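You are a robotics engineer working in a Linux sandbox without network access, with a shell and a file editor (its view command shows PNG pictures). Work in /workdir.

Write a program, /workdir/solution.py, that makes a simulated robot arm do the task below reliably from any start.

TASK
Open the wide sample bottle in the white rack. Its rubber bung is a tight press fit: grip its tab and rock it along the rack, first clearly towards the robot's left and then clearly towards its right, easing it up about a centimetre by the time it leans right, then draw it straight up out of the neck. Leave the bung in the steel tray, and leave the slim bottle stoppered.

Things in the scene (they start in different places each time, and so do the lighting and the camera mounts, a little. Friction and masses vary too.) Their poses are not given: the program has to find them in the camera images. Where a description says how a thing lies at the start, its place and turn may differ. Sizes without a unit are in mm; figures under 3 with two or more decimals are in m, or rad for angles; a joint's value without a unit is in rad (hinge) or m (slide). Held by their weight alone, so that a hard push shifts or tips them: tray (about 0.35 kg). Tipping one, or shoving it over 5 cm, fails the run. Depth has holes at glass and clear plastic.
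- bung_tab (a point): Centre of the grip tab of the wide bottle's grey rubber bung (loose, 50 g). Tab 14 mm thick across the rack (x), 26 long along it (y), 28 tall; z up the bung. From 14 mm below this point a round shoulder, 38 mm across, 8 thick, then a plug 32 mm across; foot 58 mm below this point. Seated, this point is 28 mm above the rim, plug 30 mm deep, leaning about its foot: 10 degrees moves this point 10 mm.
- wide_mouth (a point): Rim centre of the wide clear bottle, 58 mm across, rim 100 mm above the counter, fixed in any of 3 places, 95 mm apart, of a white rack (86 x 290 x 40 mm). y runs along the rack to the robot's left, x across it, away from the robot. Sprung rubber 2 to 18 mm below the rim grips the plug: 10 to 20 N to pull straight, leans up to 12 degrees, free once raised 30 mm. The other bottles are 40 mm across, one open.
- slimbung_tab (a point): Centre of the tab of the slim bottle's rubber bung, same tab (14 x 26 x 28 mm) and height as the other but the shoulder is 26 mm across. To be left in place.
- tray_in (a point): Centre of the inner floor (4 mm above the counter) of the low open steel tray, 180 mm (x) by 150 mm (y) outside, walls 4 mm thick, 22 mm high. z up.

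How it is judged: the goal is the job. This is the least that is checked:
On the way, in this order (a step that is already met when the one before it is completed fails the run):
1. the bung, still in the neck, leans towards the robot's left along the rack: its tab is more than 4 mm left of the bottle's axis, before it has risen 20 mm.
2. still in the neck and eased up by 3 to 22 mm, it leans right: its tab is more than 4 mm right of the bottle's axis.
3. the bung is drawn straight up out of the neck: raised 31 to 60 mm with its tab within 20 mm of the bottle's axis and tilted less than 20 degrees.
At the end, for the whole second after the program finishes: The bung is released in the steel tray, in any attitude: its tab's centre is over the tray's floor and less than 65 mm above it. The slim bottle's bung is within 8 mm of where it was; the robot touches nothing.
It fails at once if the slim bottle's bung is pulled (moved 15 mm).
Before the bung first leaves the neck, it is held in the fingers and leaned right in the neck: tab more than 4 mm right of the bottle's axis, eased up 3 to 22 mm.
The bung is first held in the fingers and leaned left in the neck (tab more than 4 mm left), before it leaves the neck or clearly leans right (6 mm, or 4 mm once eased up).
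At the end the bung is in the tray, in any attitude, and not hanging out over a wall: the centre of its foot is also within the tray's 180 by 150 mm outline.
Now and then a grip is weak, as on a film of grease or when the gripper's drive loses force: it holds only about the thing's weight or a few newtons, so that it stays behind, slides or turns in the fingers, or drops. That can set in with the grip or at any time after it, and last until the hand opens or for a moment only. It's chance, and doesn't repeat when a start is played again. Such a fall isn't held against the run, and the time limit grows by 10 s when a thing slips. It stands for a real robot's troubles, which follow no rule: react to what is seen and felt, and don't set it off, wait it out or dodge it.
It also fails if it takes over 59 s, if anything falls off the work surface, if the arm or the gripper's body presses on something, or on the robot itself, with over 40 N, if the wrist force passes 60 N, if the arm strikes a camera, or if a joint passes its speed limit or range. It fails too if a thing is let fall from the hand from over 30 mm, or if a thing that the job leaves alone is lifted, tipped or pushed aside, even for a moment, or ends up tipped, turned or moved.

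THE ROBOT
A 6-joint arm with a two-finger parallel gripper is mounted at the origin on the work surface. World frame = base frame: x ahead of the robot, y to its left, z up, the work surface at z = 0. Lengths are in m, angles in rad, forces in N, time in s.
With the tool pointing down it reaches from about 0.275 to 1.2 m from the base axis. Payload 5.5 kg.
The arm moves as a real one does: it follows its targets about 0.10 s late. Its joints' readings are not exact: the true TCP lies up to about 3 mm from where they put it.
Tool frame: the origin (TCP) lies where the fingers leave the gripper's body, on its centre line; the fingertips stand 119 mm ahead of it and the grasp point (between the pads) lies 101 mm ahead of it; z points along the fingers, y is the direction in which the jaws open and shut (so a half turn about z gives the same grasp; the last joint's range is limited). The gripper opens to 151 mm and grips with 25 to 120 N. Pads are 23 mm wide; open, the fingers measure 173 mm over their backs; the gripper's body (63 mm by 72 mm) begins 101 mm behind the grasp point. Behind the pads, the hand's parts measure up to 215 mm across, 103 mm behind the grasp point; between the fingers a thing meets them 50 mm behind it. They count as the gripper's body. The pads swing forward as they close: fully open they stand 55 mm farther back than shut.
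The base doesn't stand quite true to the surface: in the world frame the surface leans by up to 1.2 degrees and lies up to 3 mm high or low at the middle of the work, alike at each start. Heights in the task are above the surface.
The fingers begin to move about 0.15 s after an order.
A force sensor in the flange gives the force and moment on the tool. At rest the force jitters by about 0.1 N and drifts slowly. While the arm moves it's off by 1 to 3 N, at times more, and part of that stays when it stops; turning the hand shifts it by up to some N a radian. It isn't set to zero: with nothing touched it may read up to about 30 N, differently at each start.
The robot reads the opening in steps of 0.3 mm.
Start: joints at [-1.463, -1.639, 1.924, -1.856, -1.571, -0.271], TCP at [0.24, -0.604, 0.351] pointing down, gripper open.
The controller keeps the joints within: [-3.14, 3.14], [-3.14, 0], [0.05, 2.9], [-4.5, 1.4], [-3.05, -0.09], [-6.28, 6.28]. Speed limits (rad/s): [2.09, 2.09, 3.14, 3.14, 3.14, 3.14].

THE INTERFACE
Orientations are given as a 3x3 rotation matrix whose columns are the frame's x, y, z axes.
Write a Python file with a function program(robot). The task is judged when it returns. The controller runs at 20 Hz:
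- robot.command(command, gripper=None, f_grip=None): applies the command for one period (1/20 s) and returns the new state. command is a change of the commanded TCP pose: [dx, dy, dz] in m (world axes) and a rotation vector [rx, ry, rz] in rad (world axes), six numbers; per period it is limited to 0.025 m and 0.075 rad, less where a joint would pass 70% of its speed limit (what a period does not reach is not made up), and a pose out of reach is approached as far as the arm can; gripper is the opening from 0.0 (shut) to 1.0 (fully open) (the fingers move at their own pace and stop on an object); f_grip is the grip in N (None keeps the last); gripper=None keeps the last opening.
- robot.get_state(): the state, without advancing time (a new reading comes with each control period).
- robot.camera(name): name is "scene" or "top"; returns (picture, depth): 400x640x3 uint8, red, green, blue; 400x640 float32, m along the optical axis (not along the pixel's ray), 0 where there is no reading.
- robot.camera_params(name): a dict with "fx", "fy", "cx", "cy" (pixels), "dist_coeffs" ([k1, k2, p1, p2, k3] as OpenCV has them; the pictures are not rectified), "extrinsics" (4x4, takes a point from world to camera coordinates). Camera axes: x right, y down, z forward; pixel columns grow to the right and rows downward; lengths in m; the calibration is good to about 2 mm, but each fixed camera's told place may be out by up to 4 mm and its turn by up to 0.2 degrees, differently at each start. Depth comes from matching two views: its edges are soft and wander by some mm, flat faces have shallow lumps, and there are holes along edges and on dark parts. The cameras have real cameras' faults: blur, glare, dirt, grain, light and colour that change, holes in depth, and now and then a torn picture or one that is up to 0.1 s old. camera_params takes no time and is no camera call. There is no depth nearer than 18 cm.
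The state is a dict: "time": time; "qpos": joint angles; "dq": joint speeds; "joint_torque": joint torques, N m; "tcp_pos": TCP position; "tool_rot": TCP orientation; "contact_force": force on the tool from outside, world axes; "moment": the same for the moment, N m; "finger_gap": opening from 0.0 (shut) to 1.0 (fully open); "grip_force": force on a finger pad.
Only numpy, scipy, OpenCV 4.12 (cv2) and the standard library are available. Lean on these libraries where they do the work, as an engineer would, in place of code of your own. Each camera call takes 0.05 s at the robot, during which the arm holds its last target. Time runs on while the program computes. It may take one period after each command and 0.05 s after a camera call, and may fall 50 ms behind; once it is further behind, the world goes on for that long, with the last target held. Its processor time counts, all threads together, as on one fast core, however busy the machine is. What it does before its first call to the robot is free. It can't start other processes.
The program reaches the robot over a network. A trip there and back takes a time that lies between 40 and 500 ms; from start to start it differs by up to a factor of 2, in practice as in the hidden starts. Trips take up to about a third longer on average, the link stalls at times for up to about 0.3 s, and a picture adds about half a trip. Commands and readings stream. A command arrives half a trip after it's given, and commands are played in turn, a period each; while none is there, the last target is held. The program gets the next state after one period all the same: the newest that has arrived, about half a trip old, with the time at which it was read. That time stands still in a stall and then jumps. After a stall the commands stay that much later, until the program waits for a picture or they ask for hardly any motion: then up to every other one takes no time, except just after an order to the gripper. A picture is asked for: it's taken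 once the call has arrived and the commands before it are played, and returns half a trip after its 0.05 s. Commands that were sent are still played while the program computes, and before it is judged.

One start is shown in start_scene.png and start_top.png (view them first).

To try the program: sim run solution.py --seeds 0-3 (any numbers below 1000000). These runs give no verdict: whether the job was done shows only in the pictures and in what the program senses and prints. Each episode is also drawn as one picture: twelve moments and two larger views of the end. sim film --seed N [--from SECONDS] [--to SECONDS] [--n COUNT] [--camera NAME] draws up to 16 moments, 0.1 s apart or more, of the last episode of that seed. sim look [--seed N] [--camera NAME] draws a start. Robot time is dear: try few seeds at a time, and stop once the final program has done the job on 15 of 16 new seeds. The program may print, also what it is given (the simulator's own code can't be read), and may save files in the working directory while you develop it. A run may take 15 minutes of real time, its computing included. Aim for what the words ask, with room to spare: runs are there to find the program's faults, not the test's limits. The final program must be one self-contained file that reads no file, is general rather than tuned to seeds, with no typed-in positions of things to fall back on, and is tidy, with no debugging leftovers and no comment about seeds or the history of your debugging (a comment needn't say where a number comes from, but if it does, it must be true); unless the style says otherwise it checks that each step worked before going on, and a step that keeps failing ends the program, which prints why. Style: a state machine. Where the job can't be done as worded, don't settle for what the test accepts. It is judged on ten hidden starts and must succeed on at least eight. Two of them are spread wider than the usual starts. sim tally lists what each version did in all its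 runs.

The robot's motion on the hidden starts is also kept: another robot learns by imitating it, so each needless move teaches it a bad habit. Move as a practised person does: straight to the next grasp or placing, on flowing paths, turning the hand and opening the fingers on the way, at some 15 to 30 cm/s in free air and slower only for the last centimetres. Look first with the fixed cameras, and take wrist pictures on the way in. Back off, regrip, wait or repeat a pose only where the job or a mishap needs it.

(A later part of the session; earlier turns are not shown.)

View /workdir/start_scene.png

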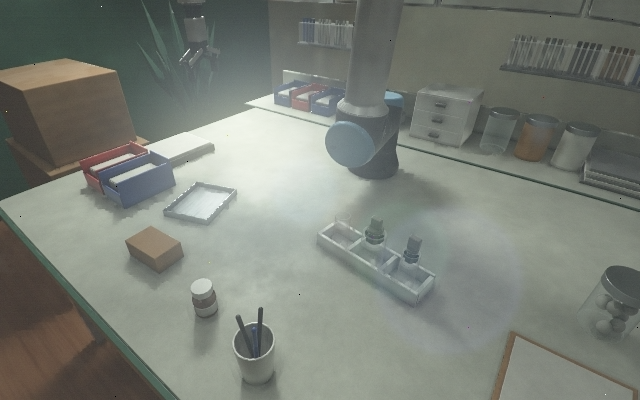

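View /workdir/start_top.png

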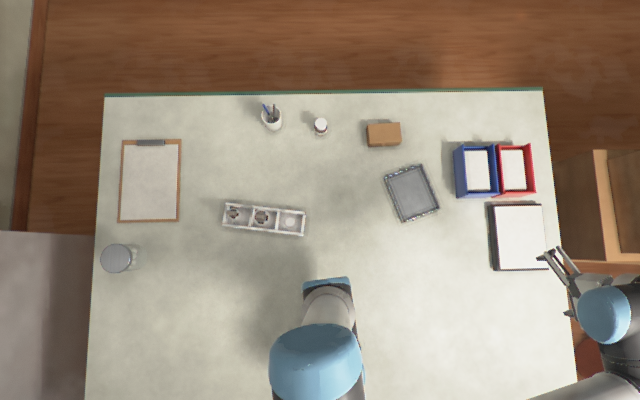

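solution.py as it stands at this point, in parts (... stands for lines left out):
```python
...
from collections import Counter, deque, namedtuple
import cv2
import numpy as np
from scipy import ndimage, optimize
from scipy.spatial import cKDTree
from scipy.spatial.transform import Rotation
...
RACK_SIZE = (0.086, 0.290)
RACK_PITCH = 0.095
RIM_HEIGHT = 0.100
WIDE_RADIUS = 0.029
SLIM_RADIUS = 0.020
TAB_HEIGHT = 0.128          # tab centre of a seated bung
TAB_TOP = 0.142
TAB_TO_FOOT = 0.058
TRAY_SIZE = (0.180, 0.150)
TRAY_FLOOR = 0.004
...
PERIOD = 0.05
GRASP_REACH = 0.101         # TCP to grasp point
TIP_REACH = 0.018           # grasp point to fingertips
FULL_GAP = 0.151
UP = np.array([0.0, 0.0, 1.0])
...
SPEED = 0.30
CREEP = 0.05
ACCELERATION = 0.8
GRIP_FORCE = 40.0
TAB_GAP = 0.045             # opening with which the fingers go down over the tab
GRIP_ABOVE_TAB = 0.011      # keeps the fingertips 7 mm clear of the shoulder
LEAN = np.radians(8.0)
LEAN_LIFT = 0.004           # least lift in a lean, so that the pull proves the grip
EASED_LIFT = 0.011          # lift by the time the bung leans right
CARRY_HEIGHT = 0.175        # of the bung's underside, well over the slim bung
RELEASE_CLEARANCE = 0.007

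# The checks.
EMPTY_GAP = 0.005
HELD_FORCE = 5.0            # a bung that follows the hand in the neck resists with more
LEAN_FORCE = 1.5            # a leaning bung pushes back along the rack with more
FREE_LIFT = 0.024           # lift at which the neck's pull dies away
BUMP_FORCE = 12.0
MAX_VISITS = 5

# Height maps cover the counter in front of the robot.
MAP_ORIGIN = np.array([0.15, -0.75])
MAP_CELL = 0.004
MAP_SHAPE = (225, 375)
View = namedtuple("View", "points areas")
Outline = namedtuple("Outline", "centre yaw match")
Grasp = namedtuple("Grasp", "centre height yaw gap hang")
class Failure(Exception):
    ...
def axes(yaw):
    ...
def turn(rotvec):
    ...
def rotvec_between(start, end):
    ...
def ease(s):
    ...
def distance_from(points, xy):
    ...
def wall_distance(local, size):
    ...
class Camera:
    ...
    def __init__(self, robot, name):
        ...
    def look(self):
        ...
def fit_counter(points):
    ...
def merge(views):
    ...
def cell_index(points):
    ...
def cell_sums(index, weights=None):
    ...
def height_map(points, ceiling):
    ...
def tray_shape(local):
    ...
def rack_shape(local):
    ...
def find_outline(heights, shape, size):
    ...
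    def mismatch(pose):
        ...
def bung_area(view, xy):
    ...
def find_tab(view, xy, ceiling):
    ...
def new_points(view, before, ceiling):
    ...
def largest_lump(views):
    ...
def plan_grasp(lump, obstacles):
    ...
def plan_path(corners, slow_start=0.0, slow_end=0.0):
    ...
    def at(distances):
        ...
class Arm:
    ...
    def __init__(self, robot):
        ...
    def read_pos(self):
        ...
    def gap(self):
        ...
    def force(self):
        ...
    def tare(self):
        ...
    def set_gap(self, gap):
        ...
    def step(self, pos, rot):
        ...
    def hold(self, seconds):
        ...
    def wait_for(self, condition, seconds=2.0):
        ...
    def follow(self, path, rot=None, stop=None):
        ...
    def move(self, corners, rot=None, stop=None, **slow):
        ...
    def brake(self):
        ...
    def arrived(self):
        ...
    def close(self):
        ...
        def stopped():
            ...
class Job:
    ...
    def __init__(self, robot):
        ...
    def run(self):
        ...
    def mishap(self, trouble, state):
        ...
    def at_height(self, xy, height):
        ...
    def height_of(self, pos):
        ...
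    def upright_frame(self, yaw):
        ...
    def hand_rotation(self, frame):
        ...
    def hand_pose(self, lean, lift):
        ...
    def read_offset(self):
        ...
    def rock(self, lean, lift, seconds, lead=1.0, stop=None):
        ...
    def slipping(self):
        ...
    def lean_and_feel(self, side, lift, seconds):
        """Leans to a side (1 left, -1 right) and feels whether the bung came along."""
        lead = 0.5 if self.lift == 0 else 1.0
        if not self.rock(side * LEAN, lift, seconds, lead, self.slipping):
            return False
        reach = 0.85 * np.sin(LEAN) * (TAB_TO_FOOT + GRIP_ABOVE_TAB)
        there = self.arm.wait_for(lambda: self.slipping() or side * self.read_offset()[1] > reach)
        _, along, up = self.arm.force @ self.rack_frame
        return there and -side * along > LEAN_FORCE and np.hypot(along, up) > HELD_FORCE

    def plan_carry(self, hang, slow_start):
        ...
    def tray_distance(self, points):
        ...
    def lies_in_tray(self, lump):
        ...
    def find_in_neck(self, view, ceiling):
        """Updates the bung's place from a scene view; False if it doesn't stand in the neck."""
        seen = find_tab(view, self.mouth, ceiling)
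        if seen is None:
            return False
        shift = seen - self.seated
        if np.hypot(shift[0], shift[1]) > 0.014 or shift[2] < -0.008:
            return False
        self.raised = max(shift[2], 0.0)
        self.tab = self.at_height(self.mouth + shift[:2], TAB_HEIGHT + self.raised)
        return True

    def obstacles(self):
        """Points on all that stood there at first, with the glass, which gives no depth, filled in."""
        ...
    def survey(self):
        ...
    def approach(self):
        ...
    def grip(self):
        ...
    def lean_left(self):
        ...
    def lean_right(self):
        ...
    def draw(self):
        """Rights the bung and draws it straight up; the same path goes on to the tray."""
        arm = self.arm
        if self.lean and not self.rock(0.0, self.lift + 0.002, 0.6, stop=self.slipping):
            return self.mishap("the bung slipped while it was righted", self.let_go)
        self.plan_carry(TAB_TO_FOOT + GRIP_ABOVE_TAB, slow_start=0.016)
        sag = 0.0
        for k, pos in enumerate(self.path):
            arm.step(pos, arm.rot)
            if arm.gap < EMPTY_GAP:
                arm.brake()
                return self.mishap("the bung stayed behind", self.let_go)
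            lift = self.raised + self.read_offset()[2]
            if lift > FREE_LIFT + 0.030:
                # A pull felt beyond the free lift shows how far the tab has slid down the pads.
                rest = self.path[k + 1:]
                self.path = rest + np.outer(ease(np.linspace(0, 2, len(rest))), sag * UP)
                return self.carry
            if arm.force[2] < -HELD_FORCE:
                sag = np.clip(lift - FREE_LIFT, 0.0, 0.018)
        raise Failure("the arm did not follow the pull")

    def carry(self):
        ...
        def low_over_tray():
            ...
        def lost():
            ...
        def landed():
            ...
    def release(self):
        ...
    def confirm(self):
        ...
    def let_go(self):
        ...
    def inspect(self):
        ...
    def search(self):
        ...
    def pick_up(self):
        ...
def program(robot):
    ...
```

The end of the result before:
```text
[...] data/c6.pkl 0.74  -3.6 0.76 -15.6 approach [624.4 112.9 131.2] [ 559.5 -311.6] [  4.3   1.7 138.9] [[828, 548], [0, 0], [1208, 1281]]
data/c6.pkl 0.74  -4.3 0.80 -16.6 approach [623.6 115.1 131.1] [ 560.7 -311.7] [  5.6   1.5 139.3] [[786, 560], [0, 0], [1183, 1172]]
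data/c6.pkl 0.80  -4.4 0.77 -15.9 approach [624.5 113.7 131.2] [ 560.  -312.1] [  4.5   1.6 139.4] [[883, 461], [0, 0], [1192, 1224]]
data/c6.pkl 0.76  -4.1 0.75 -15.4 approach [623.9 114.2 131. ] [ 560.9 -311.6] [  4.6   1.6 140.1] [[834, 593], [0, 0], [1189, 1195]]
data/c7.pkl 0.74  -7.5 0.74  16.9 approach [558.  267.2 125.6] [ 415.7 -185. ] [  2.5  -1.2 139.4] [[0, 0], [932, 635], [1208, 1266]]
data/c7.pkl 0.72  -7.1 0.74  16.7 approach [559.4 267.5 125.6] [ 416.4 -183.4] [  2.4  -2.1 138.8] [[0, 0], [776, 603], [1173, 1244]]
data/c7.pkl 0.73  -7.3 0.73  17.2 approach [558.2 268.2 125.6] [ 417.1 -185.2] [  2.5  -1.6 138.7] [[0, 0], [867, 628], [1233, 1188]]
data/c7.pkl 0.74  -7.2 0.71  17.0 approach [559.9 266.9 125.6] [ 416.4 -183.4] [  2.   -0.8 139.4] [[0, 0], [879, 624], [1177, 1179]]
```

```bash
cd /workdir; cat > harness.py <<'E'

import pickle, os, inspect as _i
_program = program
class Tap:
    def __init__(s, r): s.r=r; s.log=[]; s.job=None; s.n=Counter(); s.f=None; s.done=set(); s.pics=[]
    def __getattr__(s, k): return getattr(s.r, k)
    def camera(s,n):
        o=s.r.camera(n); s.pics.append((n,o)); return o
    def command(s, c, g=None, f=None):
        fr=_i.currentframe(); name=None
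        while fr.f_back.f_code.co_name!='run': fr=fr.f_back
        name=fr.f_code.co_name; j=s.job=fr.f_locals['self']; s.n[name]+=1
        for k,(st,at,dur,gap) in enumerate(FAULTS):
            if k not in s.done and name==st and s.n[name]>=at: s.done.add(k); s.f=dur; g=gap/151; print('inject',st,at); break
        else:
            if g is not None: s.f=None
            elif s.f is not None:
                s.f-=1
                if s.f<=0: s.f=None; g=0.0
        st=s.r.command(c,g,f)
        s.log.append((name,j.arm.pos,j.rack_frame,j.tab,j.arm.zero,st)); return st
def program(robot):
    t=Tap(robot)
    try: _program(t)
    finally:
        k=len(os.listdir('/workdir/logs')); print('log',k,dict(t.n))
        pickle.dump(dict(log=t.log,pics=t.pics,par={n:robot.camera_params(n) for n in('scene','top')}),open('/workdir/logs/h%d.pkl'%k,'wb'))
E
cat > mk.sh <<'E'
(cat solution.py; echo "FAULTS=$1"; cat harness.py) > dev.py
E
cat > sh2.py <<'E'
import pickle,sys,numpy as np
np.set_printoptions(linewidth=200,formatter={'float':lambda v:'%6.1f'%v})
L=pickle.load(open('logs/h%s.pkl'%sys.argv[1],'rb'))['log'];st=int(sys.argv[2])
for i,(n,p,F,tab,z,s) in enumerate(L):
    if i%st or (n in('approach','carry','search','confirm','pick_up') and i%(st*6)): continue
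    g=tab+F[:,2]*.011;q=s['tcp_pos']+s['tool_rot'][:,2]*.101
    print('%-10s%5.2f'%(n,s['time']),(p-g)@F*1e3,(q-g)@F*1e3,'F',(s['contact_force']-z)@F,'%5.1f %5.1f'%(s['finger_gap']*151,s['grip_force']))
E
cat > summ.py <<'E'
import pickle,sys,numpy as np
np.set_printoptions(linewidth=200,formatter={'float':lambda v:'%5.1f'%v})
for k in sys.argv[1:]:
    L=pickle.load(open('logs/h%s.pkl'%k,'rb'))['log'];o='';mn=99;free=0
    for i,(n,p,F,tab,z,s) in enumerate(L[:-1]):
        g=tab+F[:,2]*.011;q=(s['tcp_pos']+s['tool_rot'][:,2]*.101-g)@F*1e3;f=(s['contact_force']-z)@F
        if n.startswith('lean') and q[2]>2: mn=min(mn,np.hypot(*f[1:]))
        if n=='draw' and f[2]<-5: free=q[2]
        if L[i+1][0]!=n and n in('grip','lean_left','lean_right'): o+=' %s y%.1f z%.1f F%s'%(n[-4:],q[1],q[2],f)
    print(k,o,'min %.1f free %.1f'%(mn,free))
E
sh mk.sh "[]"; sim run dev.py --seeds 1-6; python3 summ.py 2 3 4 5 6 7; python3 sh2.py 2 2
```

```text
seed 1: ran (12.14 s, 0.37 s of it while the program computed)
  peaks (forces smoothed over 0.04 s; joint_speed as a share of its limit): {'wrist_N': 10.98, 'joint_speed': 0.31}
  printed:
    The bung is in the tray.
    log 3 {'approach': 69, 'grip': 10, 'lean_left': 16, 'lean_right': 24, 'draw': 27, 'carry': 36, 'release': 7, 'confirm': 13}
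seed 2: ran (12.6 s, 0.23 s of it while the program computed)
  peaks (forces smoothed over 0.04 s; joint_speed as a share of its limit): {'wrist_N': 14.84, 'joint_speed': 0.37}
  printed:
    The bung is in the tray.
    log 4 {'approach': 74, 'grip': 10, 'lean_left': 17, 'lean_right': 24, 'draw': 27, 'carry': 42, 'release': 7, 'confirm': 13}
seed 3: ran (11.18 s, 0.33 s of it while the program computed)
  peaks (forces smoothed over 0.04 s; joint_speed as a share of its limit): {'wrist_N': 12.91, 'joint_speed': 0.31}
  printed:
    The bung is in the tray.
    log 2 {'approach': 56, 'grip': 10, 'lean_left': 16, 'lean_right': 24, 'draw': 26, 'carry': 31, 'release': 7, 'confirm': 13}
seed 4: ran (16.25 s, 0.19 s of it while the program computed)
  peaks (forces smoothed over 0.04 s; joint_speed as a share of its limit): {'wrist_N': 8.33, 'joint_speed': 0.38}
  printed:
    7.9 s: the bung slipped while it was righted; next: let_go
    The bung is in the tray.
    log 5 {'approach': 91, 'grip': 26, 'lean_left': 20, 'lean_right': 25, 'draw': 27, 'let_go': 23, 'carry': 46, 'release': 7, 'confirm': 13}
seed 5: ran (13.7 s, 0.22 s of it while the program computed)
  peaks (forces smoothed over 0.04 s; joint_speed as a share of its limit): {'wrist_N': 9.93, 'joint_speed': 0.35}
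  printed:
    The bung is in the tray.
    log 6 {'approach': 79, 'grip': 12, 'lean_left': 19, 'lean_right': 25, 'draw': 28, 'carry': 46, 'release': 7, 'confirm': 13}
seed 6: ran (16.22 s, 0.17 s of it while the program computed)
  peaks (forces smoothed over 0.04 s; joint_speed as a share of its limit): {'wrist_N': 8.72, 'joint_speed': 0.3}
  printed:
    7.6 s: the bung slipped while it was righted; next: let_go
    The bung is in the tray.
    log 7 {'approach': 86, 'grip': 26, 'lean_left': 20, 'lean_right': 26, 'draw': 28, 'let_go': 23, 'carry': 42, 'release': 8, 'confirm': 13}
seed 1 drawn, picture: /workdir/pics/film_16_1.png
seed 2 drawn, picture: /workdir/pics/film_16_2.png
seed 3 drawn, picture: /workdir/pics/film_16_3.png
seed 4 drawn, picture: /workdir/pics/film_16_4.png
seed 5 drawn, picture: /workdir/pics/film_16_5.png
seed 6 drawn, picture: /workdir/pics/film_16_6.png
6 run
2  grip y-0.1 z0.3 F[ -6.2   1.8  10.0] left y8.5 z2.6 F[ -2.0  -4.6  -5.7] ight y-8.2 z8.7 F[ -0.1   2.2  -9.3] min 7.3 free 19.9
3  grip y-0.1 z0.3 F[ -5.5   0.8   8.4] left y8.4 z2.5 F[ -1.6  -5.0  -5.0] ight y-8.2 z8.8 F[  0.8   3.0  -8.5] min 6.7 free 19.5
4  grip y0.1 z0.3 F[ -6.0  -0.6   9.7] left y8.4 z2.4 F[ -3.4  -5.5  -4.9] ight y-8.7 z8.9 F[ -1.0   4.6 -10.2] min 7.2 free 18.9
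5  grip y0.1 z0.4 F[ -2.9  -1.3   7.0] left y8.4 z2.7 F[ -0.5  -4.3  -3.2] ight y-8.3 z9.0 F[  1.9   3.5  -7.7] grip y0.0 z0.0 F[ -0.8   0.3   1.1] min 5.4 free 6.6
6  grip y0.1 z0.3 F[ -4.6  -0.7   8.7] left y8.5 z2.5 F[ -1.2  -4.8  -4.7] ight y-8.4 z8.9 F[  0.8   2.8  -7.2] min 6.3 free 20.7
7  grip y-0.0 z0.4 F[ -3.3  -0.7   7.5] left y8.3 z2.6 F[ -1.5  -4.0  -3.2] ight y-8.5 z8.9 F[  0.6   3.6  -6.3] grip y0.0 z0.0 F[ -0.8  -0.4   1.0] min 5.1 free 8.0
approach   0.62 [-270.5 -528.0  109.1] [-270.5 -528.0  109.1] F [   3.6   -0.1    0.8] 150.9   0.0
approach   1.21 [-214.9 -419.5  105.2] [-227.5 -444.4  106.1] F [   3.2   -1.4   -0.3]  80.6   0.0
approach   1.82 [-133.7 -260.9   99.4] [-146.2 -285.8  100.4] F [   3.7   -1.2   -0.1]  45.0   0.0
approach   2.41 [ -52.4 -102.3   93.7] [ -66.1 -129.5   94.7] F [   3.5   -1.7    1.8]  45.0   0.0
approach   3.02 [  -0.0    0.0   23.3] [  -0.1   -0.8   41.7] F [   4.3   -0.5   -0.7]  45.0   0.0
grip       3.41 [   0.0    0.0    0.0] [  -0.1    0.1    2.7] F [  -0.3    0.2    0.2]  45.0   0.0
grip       3.51 [   0.0    0.0    0.0] [  -0.1    0.1    0.4] F [   0.4    0.2    0.2]  45.0   0.0
grip       3.61 [   0.0    0.0    0.0] [  -0.0    0.0   -0.0] F [  -0.0   -0.0   -0.0]  39.9   0.0
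grip       3.71 [   0.0    0.0    0.0] [   0.0    0.0   -0.0] F [  -0.1    0.1    0.0]  23.9   0.0
grip       3.81 [   0.0    0.0    0.0] [   0.0   -0.2    0.4] F [  -6.5    2.9   10.8]  11.4  41.2
lean_left  3.92 [   0.0    0.0    0.0] [   0.0   -0.1    0.3] F [  -5.9    1.7    9.8]  11.4  40.9
lean_left  4.01 [   0.0    0.4    1.4] [  -0.1   -0.0    0.5] F [  -2.2   -0.3   -0.8]  11.4  40.0
lean_left  4.11 [   0.0    1.5    2.0] [  -0.4    0.6    0.9] F [   0.3   -2.1   -8.3]  11.4  40.3
lean_left  4.21 [  -0.0    3.0    2.4] [  -0.5    1.6    1.4] F [   0.4   -2.4   -8.6]  11.4  40.3
lean_left  4.31 [   0.0    4.8    2.7] [  -0.6    3.1    1.7] F [  -0.3   -3.8   -8.6]  11.4  40.3
lean_left  4.42 [   0.0    6.6    2.8] [  -0.6    4.9    2.1] F [  -1.2   -4.1   -7.4]  11.4  40.4
lean_left  4.51 [   0.0    8.1    3.0] [  -0.6    6.4    2.3] F [  -1.6   -4.5   -6.4]  11.4  40.5
lean_left  4.61 [  -0.0    9.2    3.1] [  -0.6    7.9    2.5] F [  -1.6   -4.9   -5.5]  11.4  40.6
lean_right 4.72 [   0.0    9.6    3.3] [  -0.6    9.1    2.7] F [  -2.2   -4.6   -6.0]  11.4  40.6
lean_right 4.81 [  -0.0    9.2    4.0] [  -0.6    9.5    2.9] F [  -1.3   -4.5   -7.8]  11.4  40.4
lean_right 4.91 [  -0.0    8.2    4.7] [  -0.7    9.3    3.2] F [  -1.2   -3.3   -9.9]  11.4  40.3
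lean_right 5.01 [   0.0    6.6    5.4] [  -0.7    8.4    3.9] F [  -0.7   -2.8  -10.0]  11.4  40.3
lean_right 5.11 [  -0.0    4.6    6.2] [  -0.8    6.9    4.6] F [  -0.3   -2.2   -9.6]  11.4  40.4
lean_right 5.21 [   0.0    2.4    6.9] [  -0.7    5.0    5.3] F [  -1.0   -0.5   -9.6]  11.4  40.4
lean_right 5.31 [  -0.0    0.0    7.5] [  -0.7    2.8    6.0] F [   0.1    0.3   -9.3]  11.4  40.5
lean_right 5.42 [  -0.0   -2.4    8.0] [  -0.7    0.3    6.7] F [  -0.1    1.1   -8.9]  11.4  40.5
lean_right 5.52 [   0.0   -4.6    8.5] [  -0.7   -2.0    7.2] F [   0.0    2.0   -9.5]  11.4  40.5
lean_right 5.62 [   0.0   -6.6    8.9] [  -0.6   -4.2    7.7] F [   0.4    2.1   -9.3]  11.4  40.5
lean_right 5.71 [   0.0   -8.2    9.3] [  -0.6   -6.0    8.1] F [   0.2    2.9   -8.2]  11.4  40.4
lean_right 5.81 [  -0.0   -9.2    9.8] [  -0.6   -7.6    8.5] F [   0.2    2.3   -8.8]  11.4  40.4
draw       5.91 [  -0.0   -9.6   10.3] [  -0.6   -8.6    9.0] F [  -0.7    2.6   -9.6]  11.4  40.4
draw       6.02 [   0.0   -8.9   10.8] [  -0.6   -9.0    9.5] F [  -0.2    2.2   -9.6]  11.4  40.4
draw       6.11 [   0.0   -7.1   11.3] [  -0.6   -8.4    9.9] F [  -0.3    1.6   -8.7]  11.4  40.4
draw       6.22 [  -0.0   -4.8   11.8] [  -0.6   -6.6   10.5] F [  -1.5   -0.0   -7.9]  11.4  40.5
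draw       6.31 [   0.0   -2.5   12.3] [  -0.6   -4.7   11.1] F [  -1.3   -0.3   -6.7]  11.4  40.7
draw       6.41 [   0.0   -0.7   12.7] [  -0.6   -2.4   11.7] F [  -1.2   -0.7   -5.6]  11.4  40.9
draw       6.51 [  -0.0   -0.0   13.0] [  -0.6   -0.7   12.1] F [  -2.1   -1.5   -4.6]  11.4  40.9
draw       6.62 [   0.0    0.0   15.8] [  -0.7    0.3   12.8] F [  -0.1   -0.9   -9.5]  11.4  40.4
draw       6.71 [   0.0   -0.0   20.8] [  -0.8    0.5   15.2] F [  -0.5   -0.4   -9.8]  11.4  40.4
draw       6.81 [   0.0   -0.0   25.8] [  -0.7    0.4   19.9] F [  -0.8   -0.3   -8.1]  11.4  40.6
draw       6.91 [  -0.0    0.0   31.8] [  -0.2    0.1   25.4] F [   0.4    0.1   -1.4]  11.4  41.6
draw       7.01 [  -0.0   -0.0   44.8] [  -0.2    0.1   32.2] F [   0.5   -0.2   -2.8]  11.4  41.6
draw       7.11 [   0.0   -0.6   65.6] [  -0.3    0.2   44.9] F [   0.7    0.4   -3.2]  11.4  41.6
carry      7.21 [   0.9  -12.0   85.4] [  -0.0   -1.6   64.7] F [   0.4    3.1   -1.6]  11.4  41.6
carry      7.81 [  13.3 -184.8   97.3] [  10.0 -135.1  104.8] F [  -0.6   -1.5    0.0]  11.4  41.6
carry      8.42 [  15.6 -232.2  -40.6] [  15.7 -232.3  -10.5] F [  -0.5   -0.7   -2.2]  11.4  41.6
release    8.81 [  15.4 -232.1  -59.0] [  15.3 -232.0  -55.2] F [  -0.0   -0.2   -0.7]  11.4  41.6
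release    8.92 [  15.4 -232.1  -59.0] [  15.3 -231.9  -58.5] F [  -0.3    0.2   -1.1]  11.4  41.6
release    9.01 [  15.4 -232.1  -59.0] [  15.3 -231.9  -59.1] F [   0.0    0.3   -0.6]  13.8   5.7
confirm    9.62 [  15.9 -232.4   -4.9] [  15.8 -232.4  -20.9] F [  -0.3   -0.3    0.6]  36.4   0.0
```

```bash
cd /workdir; python3 sh2.py 5 1 | grep -E "lean|draw|let_go" | awk 'NR%2==0 || /draw/' | head -75; python3 sh2.py 7 1 | grep -E "draw|let_go" | head -20
```

```text
lean_left  5.14 [   0.0    0.1    1.0] [   0.2    0.1    0.4] F [  -2.7   -1.3    7.1]  11.4  41.1
lean_left  5.24 [   0.0    0.9    1.7] [   0.2    0.1    0.4] F [  -2.8   -1.2    6.9]  11.4  41.1
lean_left  5.34 [  -0.0    2.2    2.2] [   0.1    0.1    0.5] F [  -1.6   -0.9    2.2]  11.4  40.5
lean_left  5.44 [   0.0    3.9    2.5] [  -0.3    0.2    0.8] F [   1.2    0.6   -7.9]  11.4  40.2
lean_left  5.54 [   0.0    5.7    2.8] [  -0.4    0.9    1.3] F [   1.3   -1.0   -8.6]  11.4  40.2
lean_left  5.63 [   0.0    7.4    2.9] [  -0.5    2.1    1.6] F [   1.2   -1.5   -7.9]  11.4  40.2
lean_left  5.74 [   0.0    8.7    3.1] [  -0.5    3.8    2.0] F [   1.2   -3.4   -5.9]  11.4  40.4
lean_left  5.83 [   0.0    9.5    3.2] [  -0.4    5.4    2.2] F [   0.2   -4.3   -4.6]  11.4  40.6
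lean_left  5.92 [   0.0    9.6    3.3] [  -0.4    6.9    2.4] F [  -0.7   -4.9   -3.7]  11.4  40.8
lean_left  6.04 [   0.0    9.6    3.3] [  -0.4    8.4    2.7] F [  -0.5   -4.3   -3.2]  11.4  40.9
lean_right 6.13 [   0.0    9.5    3.6] [  -0.4    9.0    2.8] F [  -0.6   -4.4   -3.7]  11.4  40.8
lean_right 6.24 [   0.0    8.8    4.3] [  -0.4    9.1    2.9] F [   0.2   -4.3   -4.6]  11.4  40.7
lean_right 6.34 [  -0.0    7.5    5.1] [  -0.5    8.8    3.2] F [   1.1   -3.1   -8.5]  11.4  40.2
lean_right 6.44 [  -0.0    5.7    5.8] [  -0.5    8.1    3.8] F [   0.6   -1.9   -8.4]  11.4  40.2
lean_right 6.53 [   0.0    3.5    6.5] [  -0.5    7.0    4.4] F [   0.9   -0.6   -7.9]  11.4  40.2
lean_right 6.64 [  -0.0    1.2    7.2] [  -0.6    4.9    5.2] F [   0.7   -0.4   -8.0]  11.4  40.3
lean_right 6.74 [   0.0   -1.2    7.8] [  -0.6    2.8    6.0] F [   0.5    1.2   -7.9]  11.4  40.3
lean_right 6.84 [   0.0   -3.5    8.3] [  -0.5    0.5    6.7] F [   1.2    2.1   -8.1]  11.4  40.3
lean_right 6.94 [   0.0   -5.7    8.7] [  -0.5   -1.8    7.3] F [   1.1    2.8   -7.3]  11.4  40.3
lean_right 7.03 [   0.0   -7.5    9.1] [  -0.5   -3.9    7.8] F [   0.8    2.6   -7.9]  11.4  40.3
lean_right 7.14 [   0.0   -8.8    9.6] [  -0.5   -6.1    8.3] F [   1.6    3.0   -8.1]  11.4  40.3
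lean_right 7.24 [  -0.0   -9.5   10.1] [  -0.4   -7.8    8.8] F [   1.2    3.3   -7.6]  11.4  40.3
draw       7.33 [   0.0   -9.6   10.3] [  -0.4   -8.9    9.2] F [   1.9    3.8   -7.5]  11.4  40.3
draw       7.39 [   0.0   -9.4   10.5] [  -0.4   -9.3    9.4] F [   1.5    3.5   -8.1]  11.4  40.3
draw       7.43 [   0.0   -8.9   10.8] [  -0.4   -9.5    9.7] F [   1.1    3.3   -8.3]  11.4  40.3
draw       7.48 [  -0.0   -8.1   11.0] [  -0.5   -9.5    9.9] F [   0.8    2.4   -7.9]  11.4  40.3
draw       7.54 [   0.0   -7.1   11.3] [  -0.5   -9.2   10.1] F [   0.9    2.4   -8.4]  11.4  40.3
draw       7.58 [   0.0   -6.0   11.6] [  -0.5   -8.7   10.2] F [   0.2    1.8   -8.4]  11.4  40.3
draw       7.63 [   0.0   -4.8   11.8] [  -0.5   -7.9   10.5] F [   0.3    1.3   -8.0]  11.4  40.4
draw       7.69 [   0.0   -3.6   12.1] [  -0.5   -6.8   10.9] F [   0.4    0.5   -6.4]  11.4  40.5
draw       7.74 [   0.0   -2.5   12.3] [  -0.5   -5.7   11.1] F [   0.3   -0.2   -5.8]  11.4  40.6
draw       7.79 [  -0.0   -1.5   12.5] [  -0.4   -4.5   11.5] F [   0.7   -0.4   -5.2]  11.4  40.7
draw       7.84 [   0.0   -0.7   12.7] [  -0.4   -3.4   11.7] F [   0.2   -0.6   -4.8]  11.4  40.8
draw       7.89 [   0.0   -0.2   12.8] [  -0.4   -2.3   11.9] F [   0.4   -0.4   -4.9]  11.4  40.8
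let_go     7.94 [  -0.0    0.0   13.0] [  -0.4   -1.4   12.1] F [  -0.6   -0.2   -4.4]  11.4  40.8
let_go     8.04 [  -0.0    0.0   13.0] [  -0.4   -0.3   12.5] F [  -0.2   -0.7   -5.3]  11.4  40.8
let_go     8.13 [  -0.0    0.0   13.0] [  -0.4   -0.2   12.5] F [   0.2    0.2   -6.8]  11.9  32.0
let_go     8.23 [  -0.0    0.0   13.0] [  -0.1    0.0   12.9] F [   0.2    0.1   -0.3]  27.1   0.0
let_go     8.34 [  -0.0    0.0   13.0] [  -0.0    0.0   13.0] F [  -0.2   -0.0   -0.6]  44.0   0.0
let_go     8.44 [  -0.0    0.0   16.6] [  -0.0   -0.0   13.1] F [  -0.2    0.5   -0.8]  45.0   0.0
let_go     8.53 [   0.0    0.0   27.4] [  -0.2   -0.1   15.1] F [  -0.5   -0.4   -2.3]  45.0   0.0
let_go     8.63 [   0.0    0.0   45.5] [  -0.3   -0.2   23.3] F [  -0.2   -1.2   -2.7]  45.0   0.0
let_go     8.73 [  -0.0    0.0   63.6] [  -0.3   -0.1   38.6] F [   0.0   -0.2   -2.0]  45.0   0.0
let_go     8.84 [  -0.0    0.0   74.4] [   0.2    0.1   58.5] F [  -0.3    0.2    0.2]  45.0   0.0
let_go     8.93 [  -0.0    0.0   78.0] [   0.3    0.1   70.7] F [   0.2    0.1    0.7]  45.0   0.0
let_go     9.03 [  -0.0    0.0   78.0] [   0.3    0.2   77.1] F [   0.1   -0.1    0.3]  45.0   0.0
draw      10.73 [  -0.0    0.0    0.0] [  -0.0    0.0    0.0] F [  -0.4    0.3    1.2]  11.1  41.0
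draw      10.78 [  -0.0    0.0    1.2] [  -0.0    0.0    0.0] F [  -0.7    0.2    1.0]  11.1  41.0
draw      10.83 [  -0.0    0.0    2.5] [  -0.0    0.0    0.1] F [   0.2    0.5   -1.4]  11.1  40.6
draw      10.88 [   0.0    0.0    4.1] [  -0.3   -0.1    0.3] F [   1.2    1.4   -8.2]  11.1  40.3
draw      10.94 [  -0.0    0.0    6.5] [  -0.5   -0.2    1.3] F [   1.1    1.7   -8.5]  11.1  40.3
draw      10.98 [  -0.0    0.0    9.0] [  -0.6   -0.2    2.4] F [   1.4    1.7   -8.7]  11.1  40.3
draw      11.03 [  -0.0    0.0   11.5] [  -0.6   -0.2    4.3] F [   1.3    1.3   -7.8]  11.1  40.3
draw      11.08 [   0.0    0.0   14.2] [  -0.6   -0.2    6.6] F [   0.9    1.5   -7.2]  11.1  40.4
draw      11.13 [  -0.0    0.0   18.0] [  -0.5   -0.2    9.1] F [  -0.1    0.8   -0.7]  11.1  41.5
draw      11.18 [   0.0    0.0   23.8] [  -0.2   -0.1   12.1] F [   0.7    0.1   -1.9]  11.1  41.3
draw      11.24 [   0.0    0.0   31.7] [  -0.2   -0.1   16.1] F [  -0.5    0.2   -2.5]  11.1  41.3
draw      11.28 [  -0.0    0.0   41.4] [  -0.3   -0.1   19.2] F [   0.0    0.4   -2.4]  11.1  41.3
draw      11.34 [   0.2   -0.8   52.8] [  -0.4   -0.2   27.6] F [  -0.5    0.2   -3.1]  11.1  41.3
draw      11.39 [   1.0   -4.8   63.1] [  -0.3   -0.3   36.3] F [  -0.6    0.8   -3.7]  11.1  41.3
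draw      11.44 [   2.5  -12.6   72.0] [  -0.0   -1.0   46.5] F [  -0.3    2.8   -1.7]  11.1  41.3
draw       7.11 [  -0.0   -9.6   10.3] [  -0.5   -8.9    9.1] F [   0.4    3.4   -6.3]  11.1  40.4
draw       7.17 [  -0.0   -9.4   10.5] [  -0.5   -9.3    9.4] F [   0.7    2.8   -6.4]  11.1  40.4
draw       7.22 [   0.0   -8.9   10.8] [  -0.5   -9.4    9.6] F [   0.7    2.9   -6.2]  11.1  40.4
draw       7.27 [   0.0   -8.1   11.0] [  -0.5   -9.4    9.7] F [   0.9    2.9   -6.4]  11.1  40.4
draw       7.32 [   0.0   -7.1   11.3] [  -0.5   -9.2    9.9] F [   0.6    2.9   -6.1]  11.1  40.4
draw       7.37 [   0.0   -6.0   11.6] [  -0.5   -8.7   10.1] F [   0.8    2.1   -6.2]  11.1  40.4
draw       7.42 [   0.0   -4.8   11.8] [  -0.5   -8.0   10.4] F [   1.0    2.2   -6.0]  11.1  40.4
draw       7.47 [   0.0   -3.6   12.1] [  -0.5   -7.1   10.6] F [   0.7    0.6   -5.4]  11.1  40.6
draw       7.52 [   0.0   -2.5   12.3] [  -0.4   -6.1   11.0] F [   0.6    0.1   -5.4]  11.1  40.7
draw       7.57 [  -0.0   -1.5   12.5] [  -0.4   -4.9   11.2] F [  -0.1   -0.6   -4.3]  11.1  40.8
draw       7.62 [   0.0   -0.7   12.7] [  -0.4   -3.8   11.5] F [  -0.1   -0.4   -4.1]  11.1  40.8
let_go     7.67 [  -0.0   -0.2   12.8] [  -0.4   -2.5   11.8] F [   0.4    0.1   -4.0]  11.1  40.8
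let_go     7.72 [  -0.0   -0.2   12.8] [  -0.4   -1.7   12.0] F [   0.1   -0.1   -3.1]  11.1  40.9
let_go     7.77 [  -0.0   -0.2   12.8] [  -0.4   -0.9   12.2] F [   0.1   -0.3   -3.6]  11.1  40.9
let_go     7.81 [  -0.0   -0.2   12.8] [  -0.4   -0.4   12.4] F [  -0.2   -0.4   -3.9]  11.1  40.9
let_go     7.87 [  -0.0   -0.2   12.8] [  -0.4   -0.2   12.4] F [  -0.2   -1.0   -3.8]  11.1  40.8
let_go     7.91 [  -0.0   -0.2   12.8] [  -0.4   -0.1   12.3] F [  -0.3    0.2   -1.3]  14.9   0.0
let_go     7.97 [  -0.0   -0.2   12.8] [  -0.1   -0.1   12.6] F [   0.2    0.2    0.4]  24.2   0.0
let_go     8.02 [  -0.0   -0.2   12.8] [  -0.0   -0.2   12.8] F [  -0.0    0.3    0.3]  32.3   0.0
let_go     8.07 [  -0.0   -0.2   12.8] [   0.0   -0.1   12.8] F [  -0.2    0.1    0.0]  40.2   0.0
```

```bash
cd /workdir; python3 - <<'E'
s=open('solution.py').read()
def r(a,b):
    global s
    assert s.count(a)==1,a
    s=s.replace(a,b)
r("LEAN_LIFT = 0.004 ","LEAN_LIFT = 0.005 ")
r("EASED_LIFT = 0.011 ","EASED_LIFT = 0.012 ")
r("HELD_FORCE = 5.0 ","HELD_FORCE = 4.5 ")
r("FREE_LIFT = 0.024           # lift at which the neck's pull dies away","PULL_FORCE = 6.0            # the neck resists a straight pull with more\nFREE_LIFT = 0.022           # lift at which that pull dies away")
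r("lead = 0.5 if","lead = 0.75 if")
r("""        if self.lean and not self.rock(0.0, self.lift + 0.002, 0.6, stop=self.slipping):
            return self.mishap("the bung slipped while it was righted", self.let_go)
""","""        if self.lean:
            self.rock(0.0, self.lift + 0.004, 0.6)
""")
r("slow_start=0.016","slow_start=0.014")
r("arm.force[2] < -HELD_FORCE","arm.force[2] < -PULL_FORCE")
r("""self.raised)
        return True
""","""self.raised)
        if self.raised < EASED_LIFT / 2:
            self.next_in_neck = self.lean_left      # hardly eased up: the rocking starts over
        return True
""")
open('solution.py','w').write(s)
E
sh mk.sh "[('lean_left',3,99,15),('lean_right',12,5,15),('draw',8,14,15)]"; sim run dev.py --seeds 6
sh mk.sh "[('carry',1,8,17)]"; sim run dev.py --seeds 0
sh mk.sh "[('carry',9,8,17)]"; sim run dev.py --seeds 5
```

```text
seed 6: ran (32.83 s, 0.41 s of it while the program computed)
  peaks (forces smoothed over 0.04 s; joint_speed as a share of its limit): {'wrist_N': 8.31, 'joint_speed': 0.3}
  printed:
    inject lean_left 3
    5.7 s: the bung did not follow to the left; next: let_go
    inject lean_right 12
    10.7 s: the bung did not follow to the right; next: let_go
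    14.1 s: the bung did not follow to the right; next: let_go
    inject draw 8
    19.7 s: the bung fell; next: search
    The bung is in the tray.
    log 8 {'approach': 188, 'grip': 63, 'lean_left': 30, 'let_go': 74, 'lean_right': 48, 'draw': 41, 'carry': 49, 'search': 60, 'release': 7, 'confirm': 13}
seed 6 drawn, picture: /workdir/pics/film_17_6.png
1 run
seed 0: ran (22.19 s, 0.16 s of it while the program computed)
  peaks (forces smoothed over 0.04 s; joint_speed as a share of its limit): {'wrist_N': 12.0, 'joint_speed': 0.39}
  printed:
    inject carry 1
    9.0 s: the bung fell; next: search
    The bung is in the tray.
    log 9 {'approach': 74, 'grip': 11, 'lean_left': 17, 'lean_right': 25, 'draw': 26, 'carry': 72, 'search': 50, 'pick_up': 94, 'release': 7, 'confirm': 17}
seed 0 drawn, picture: /workdir/pics/film_18_0.png
1 run
seed 5: ran (22.07 s, 0.3 s of it while the program computed)
  peaks (forces smoothed over 0.04 s; joint_speed as a share of its limit): {'wrist_N': 10.35, 'joint_speed': 0.46}
  printed:
    inject carry 9
    10.2 s: the bung fell; next: search
    The bung is in the tray.
    log 10 {'approach': 79, 'grip': 12, 'lean_left': 18, 'lean_right': 25, 'draw': 27, 'carry': 67, 'search': 47, 'pick_up': 79, 'release': 8, 'confirm': 17}
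seed 5 drawn, picture: /workdir/pics/film_19_5.png
1 run
```

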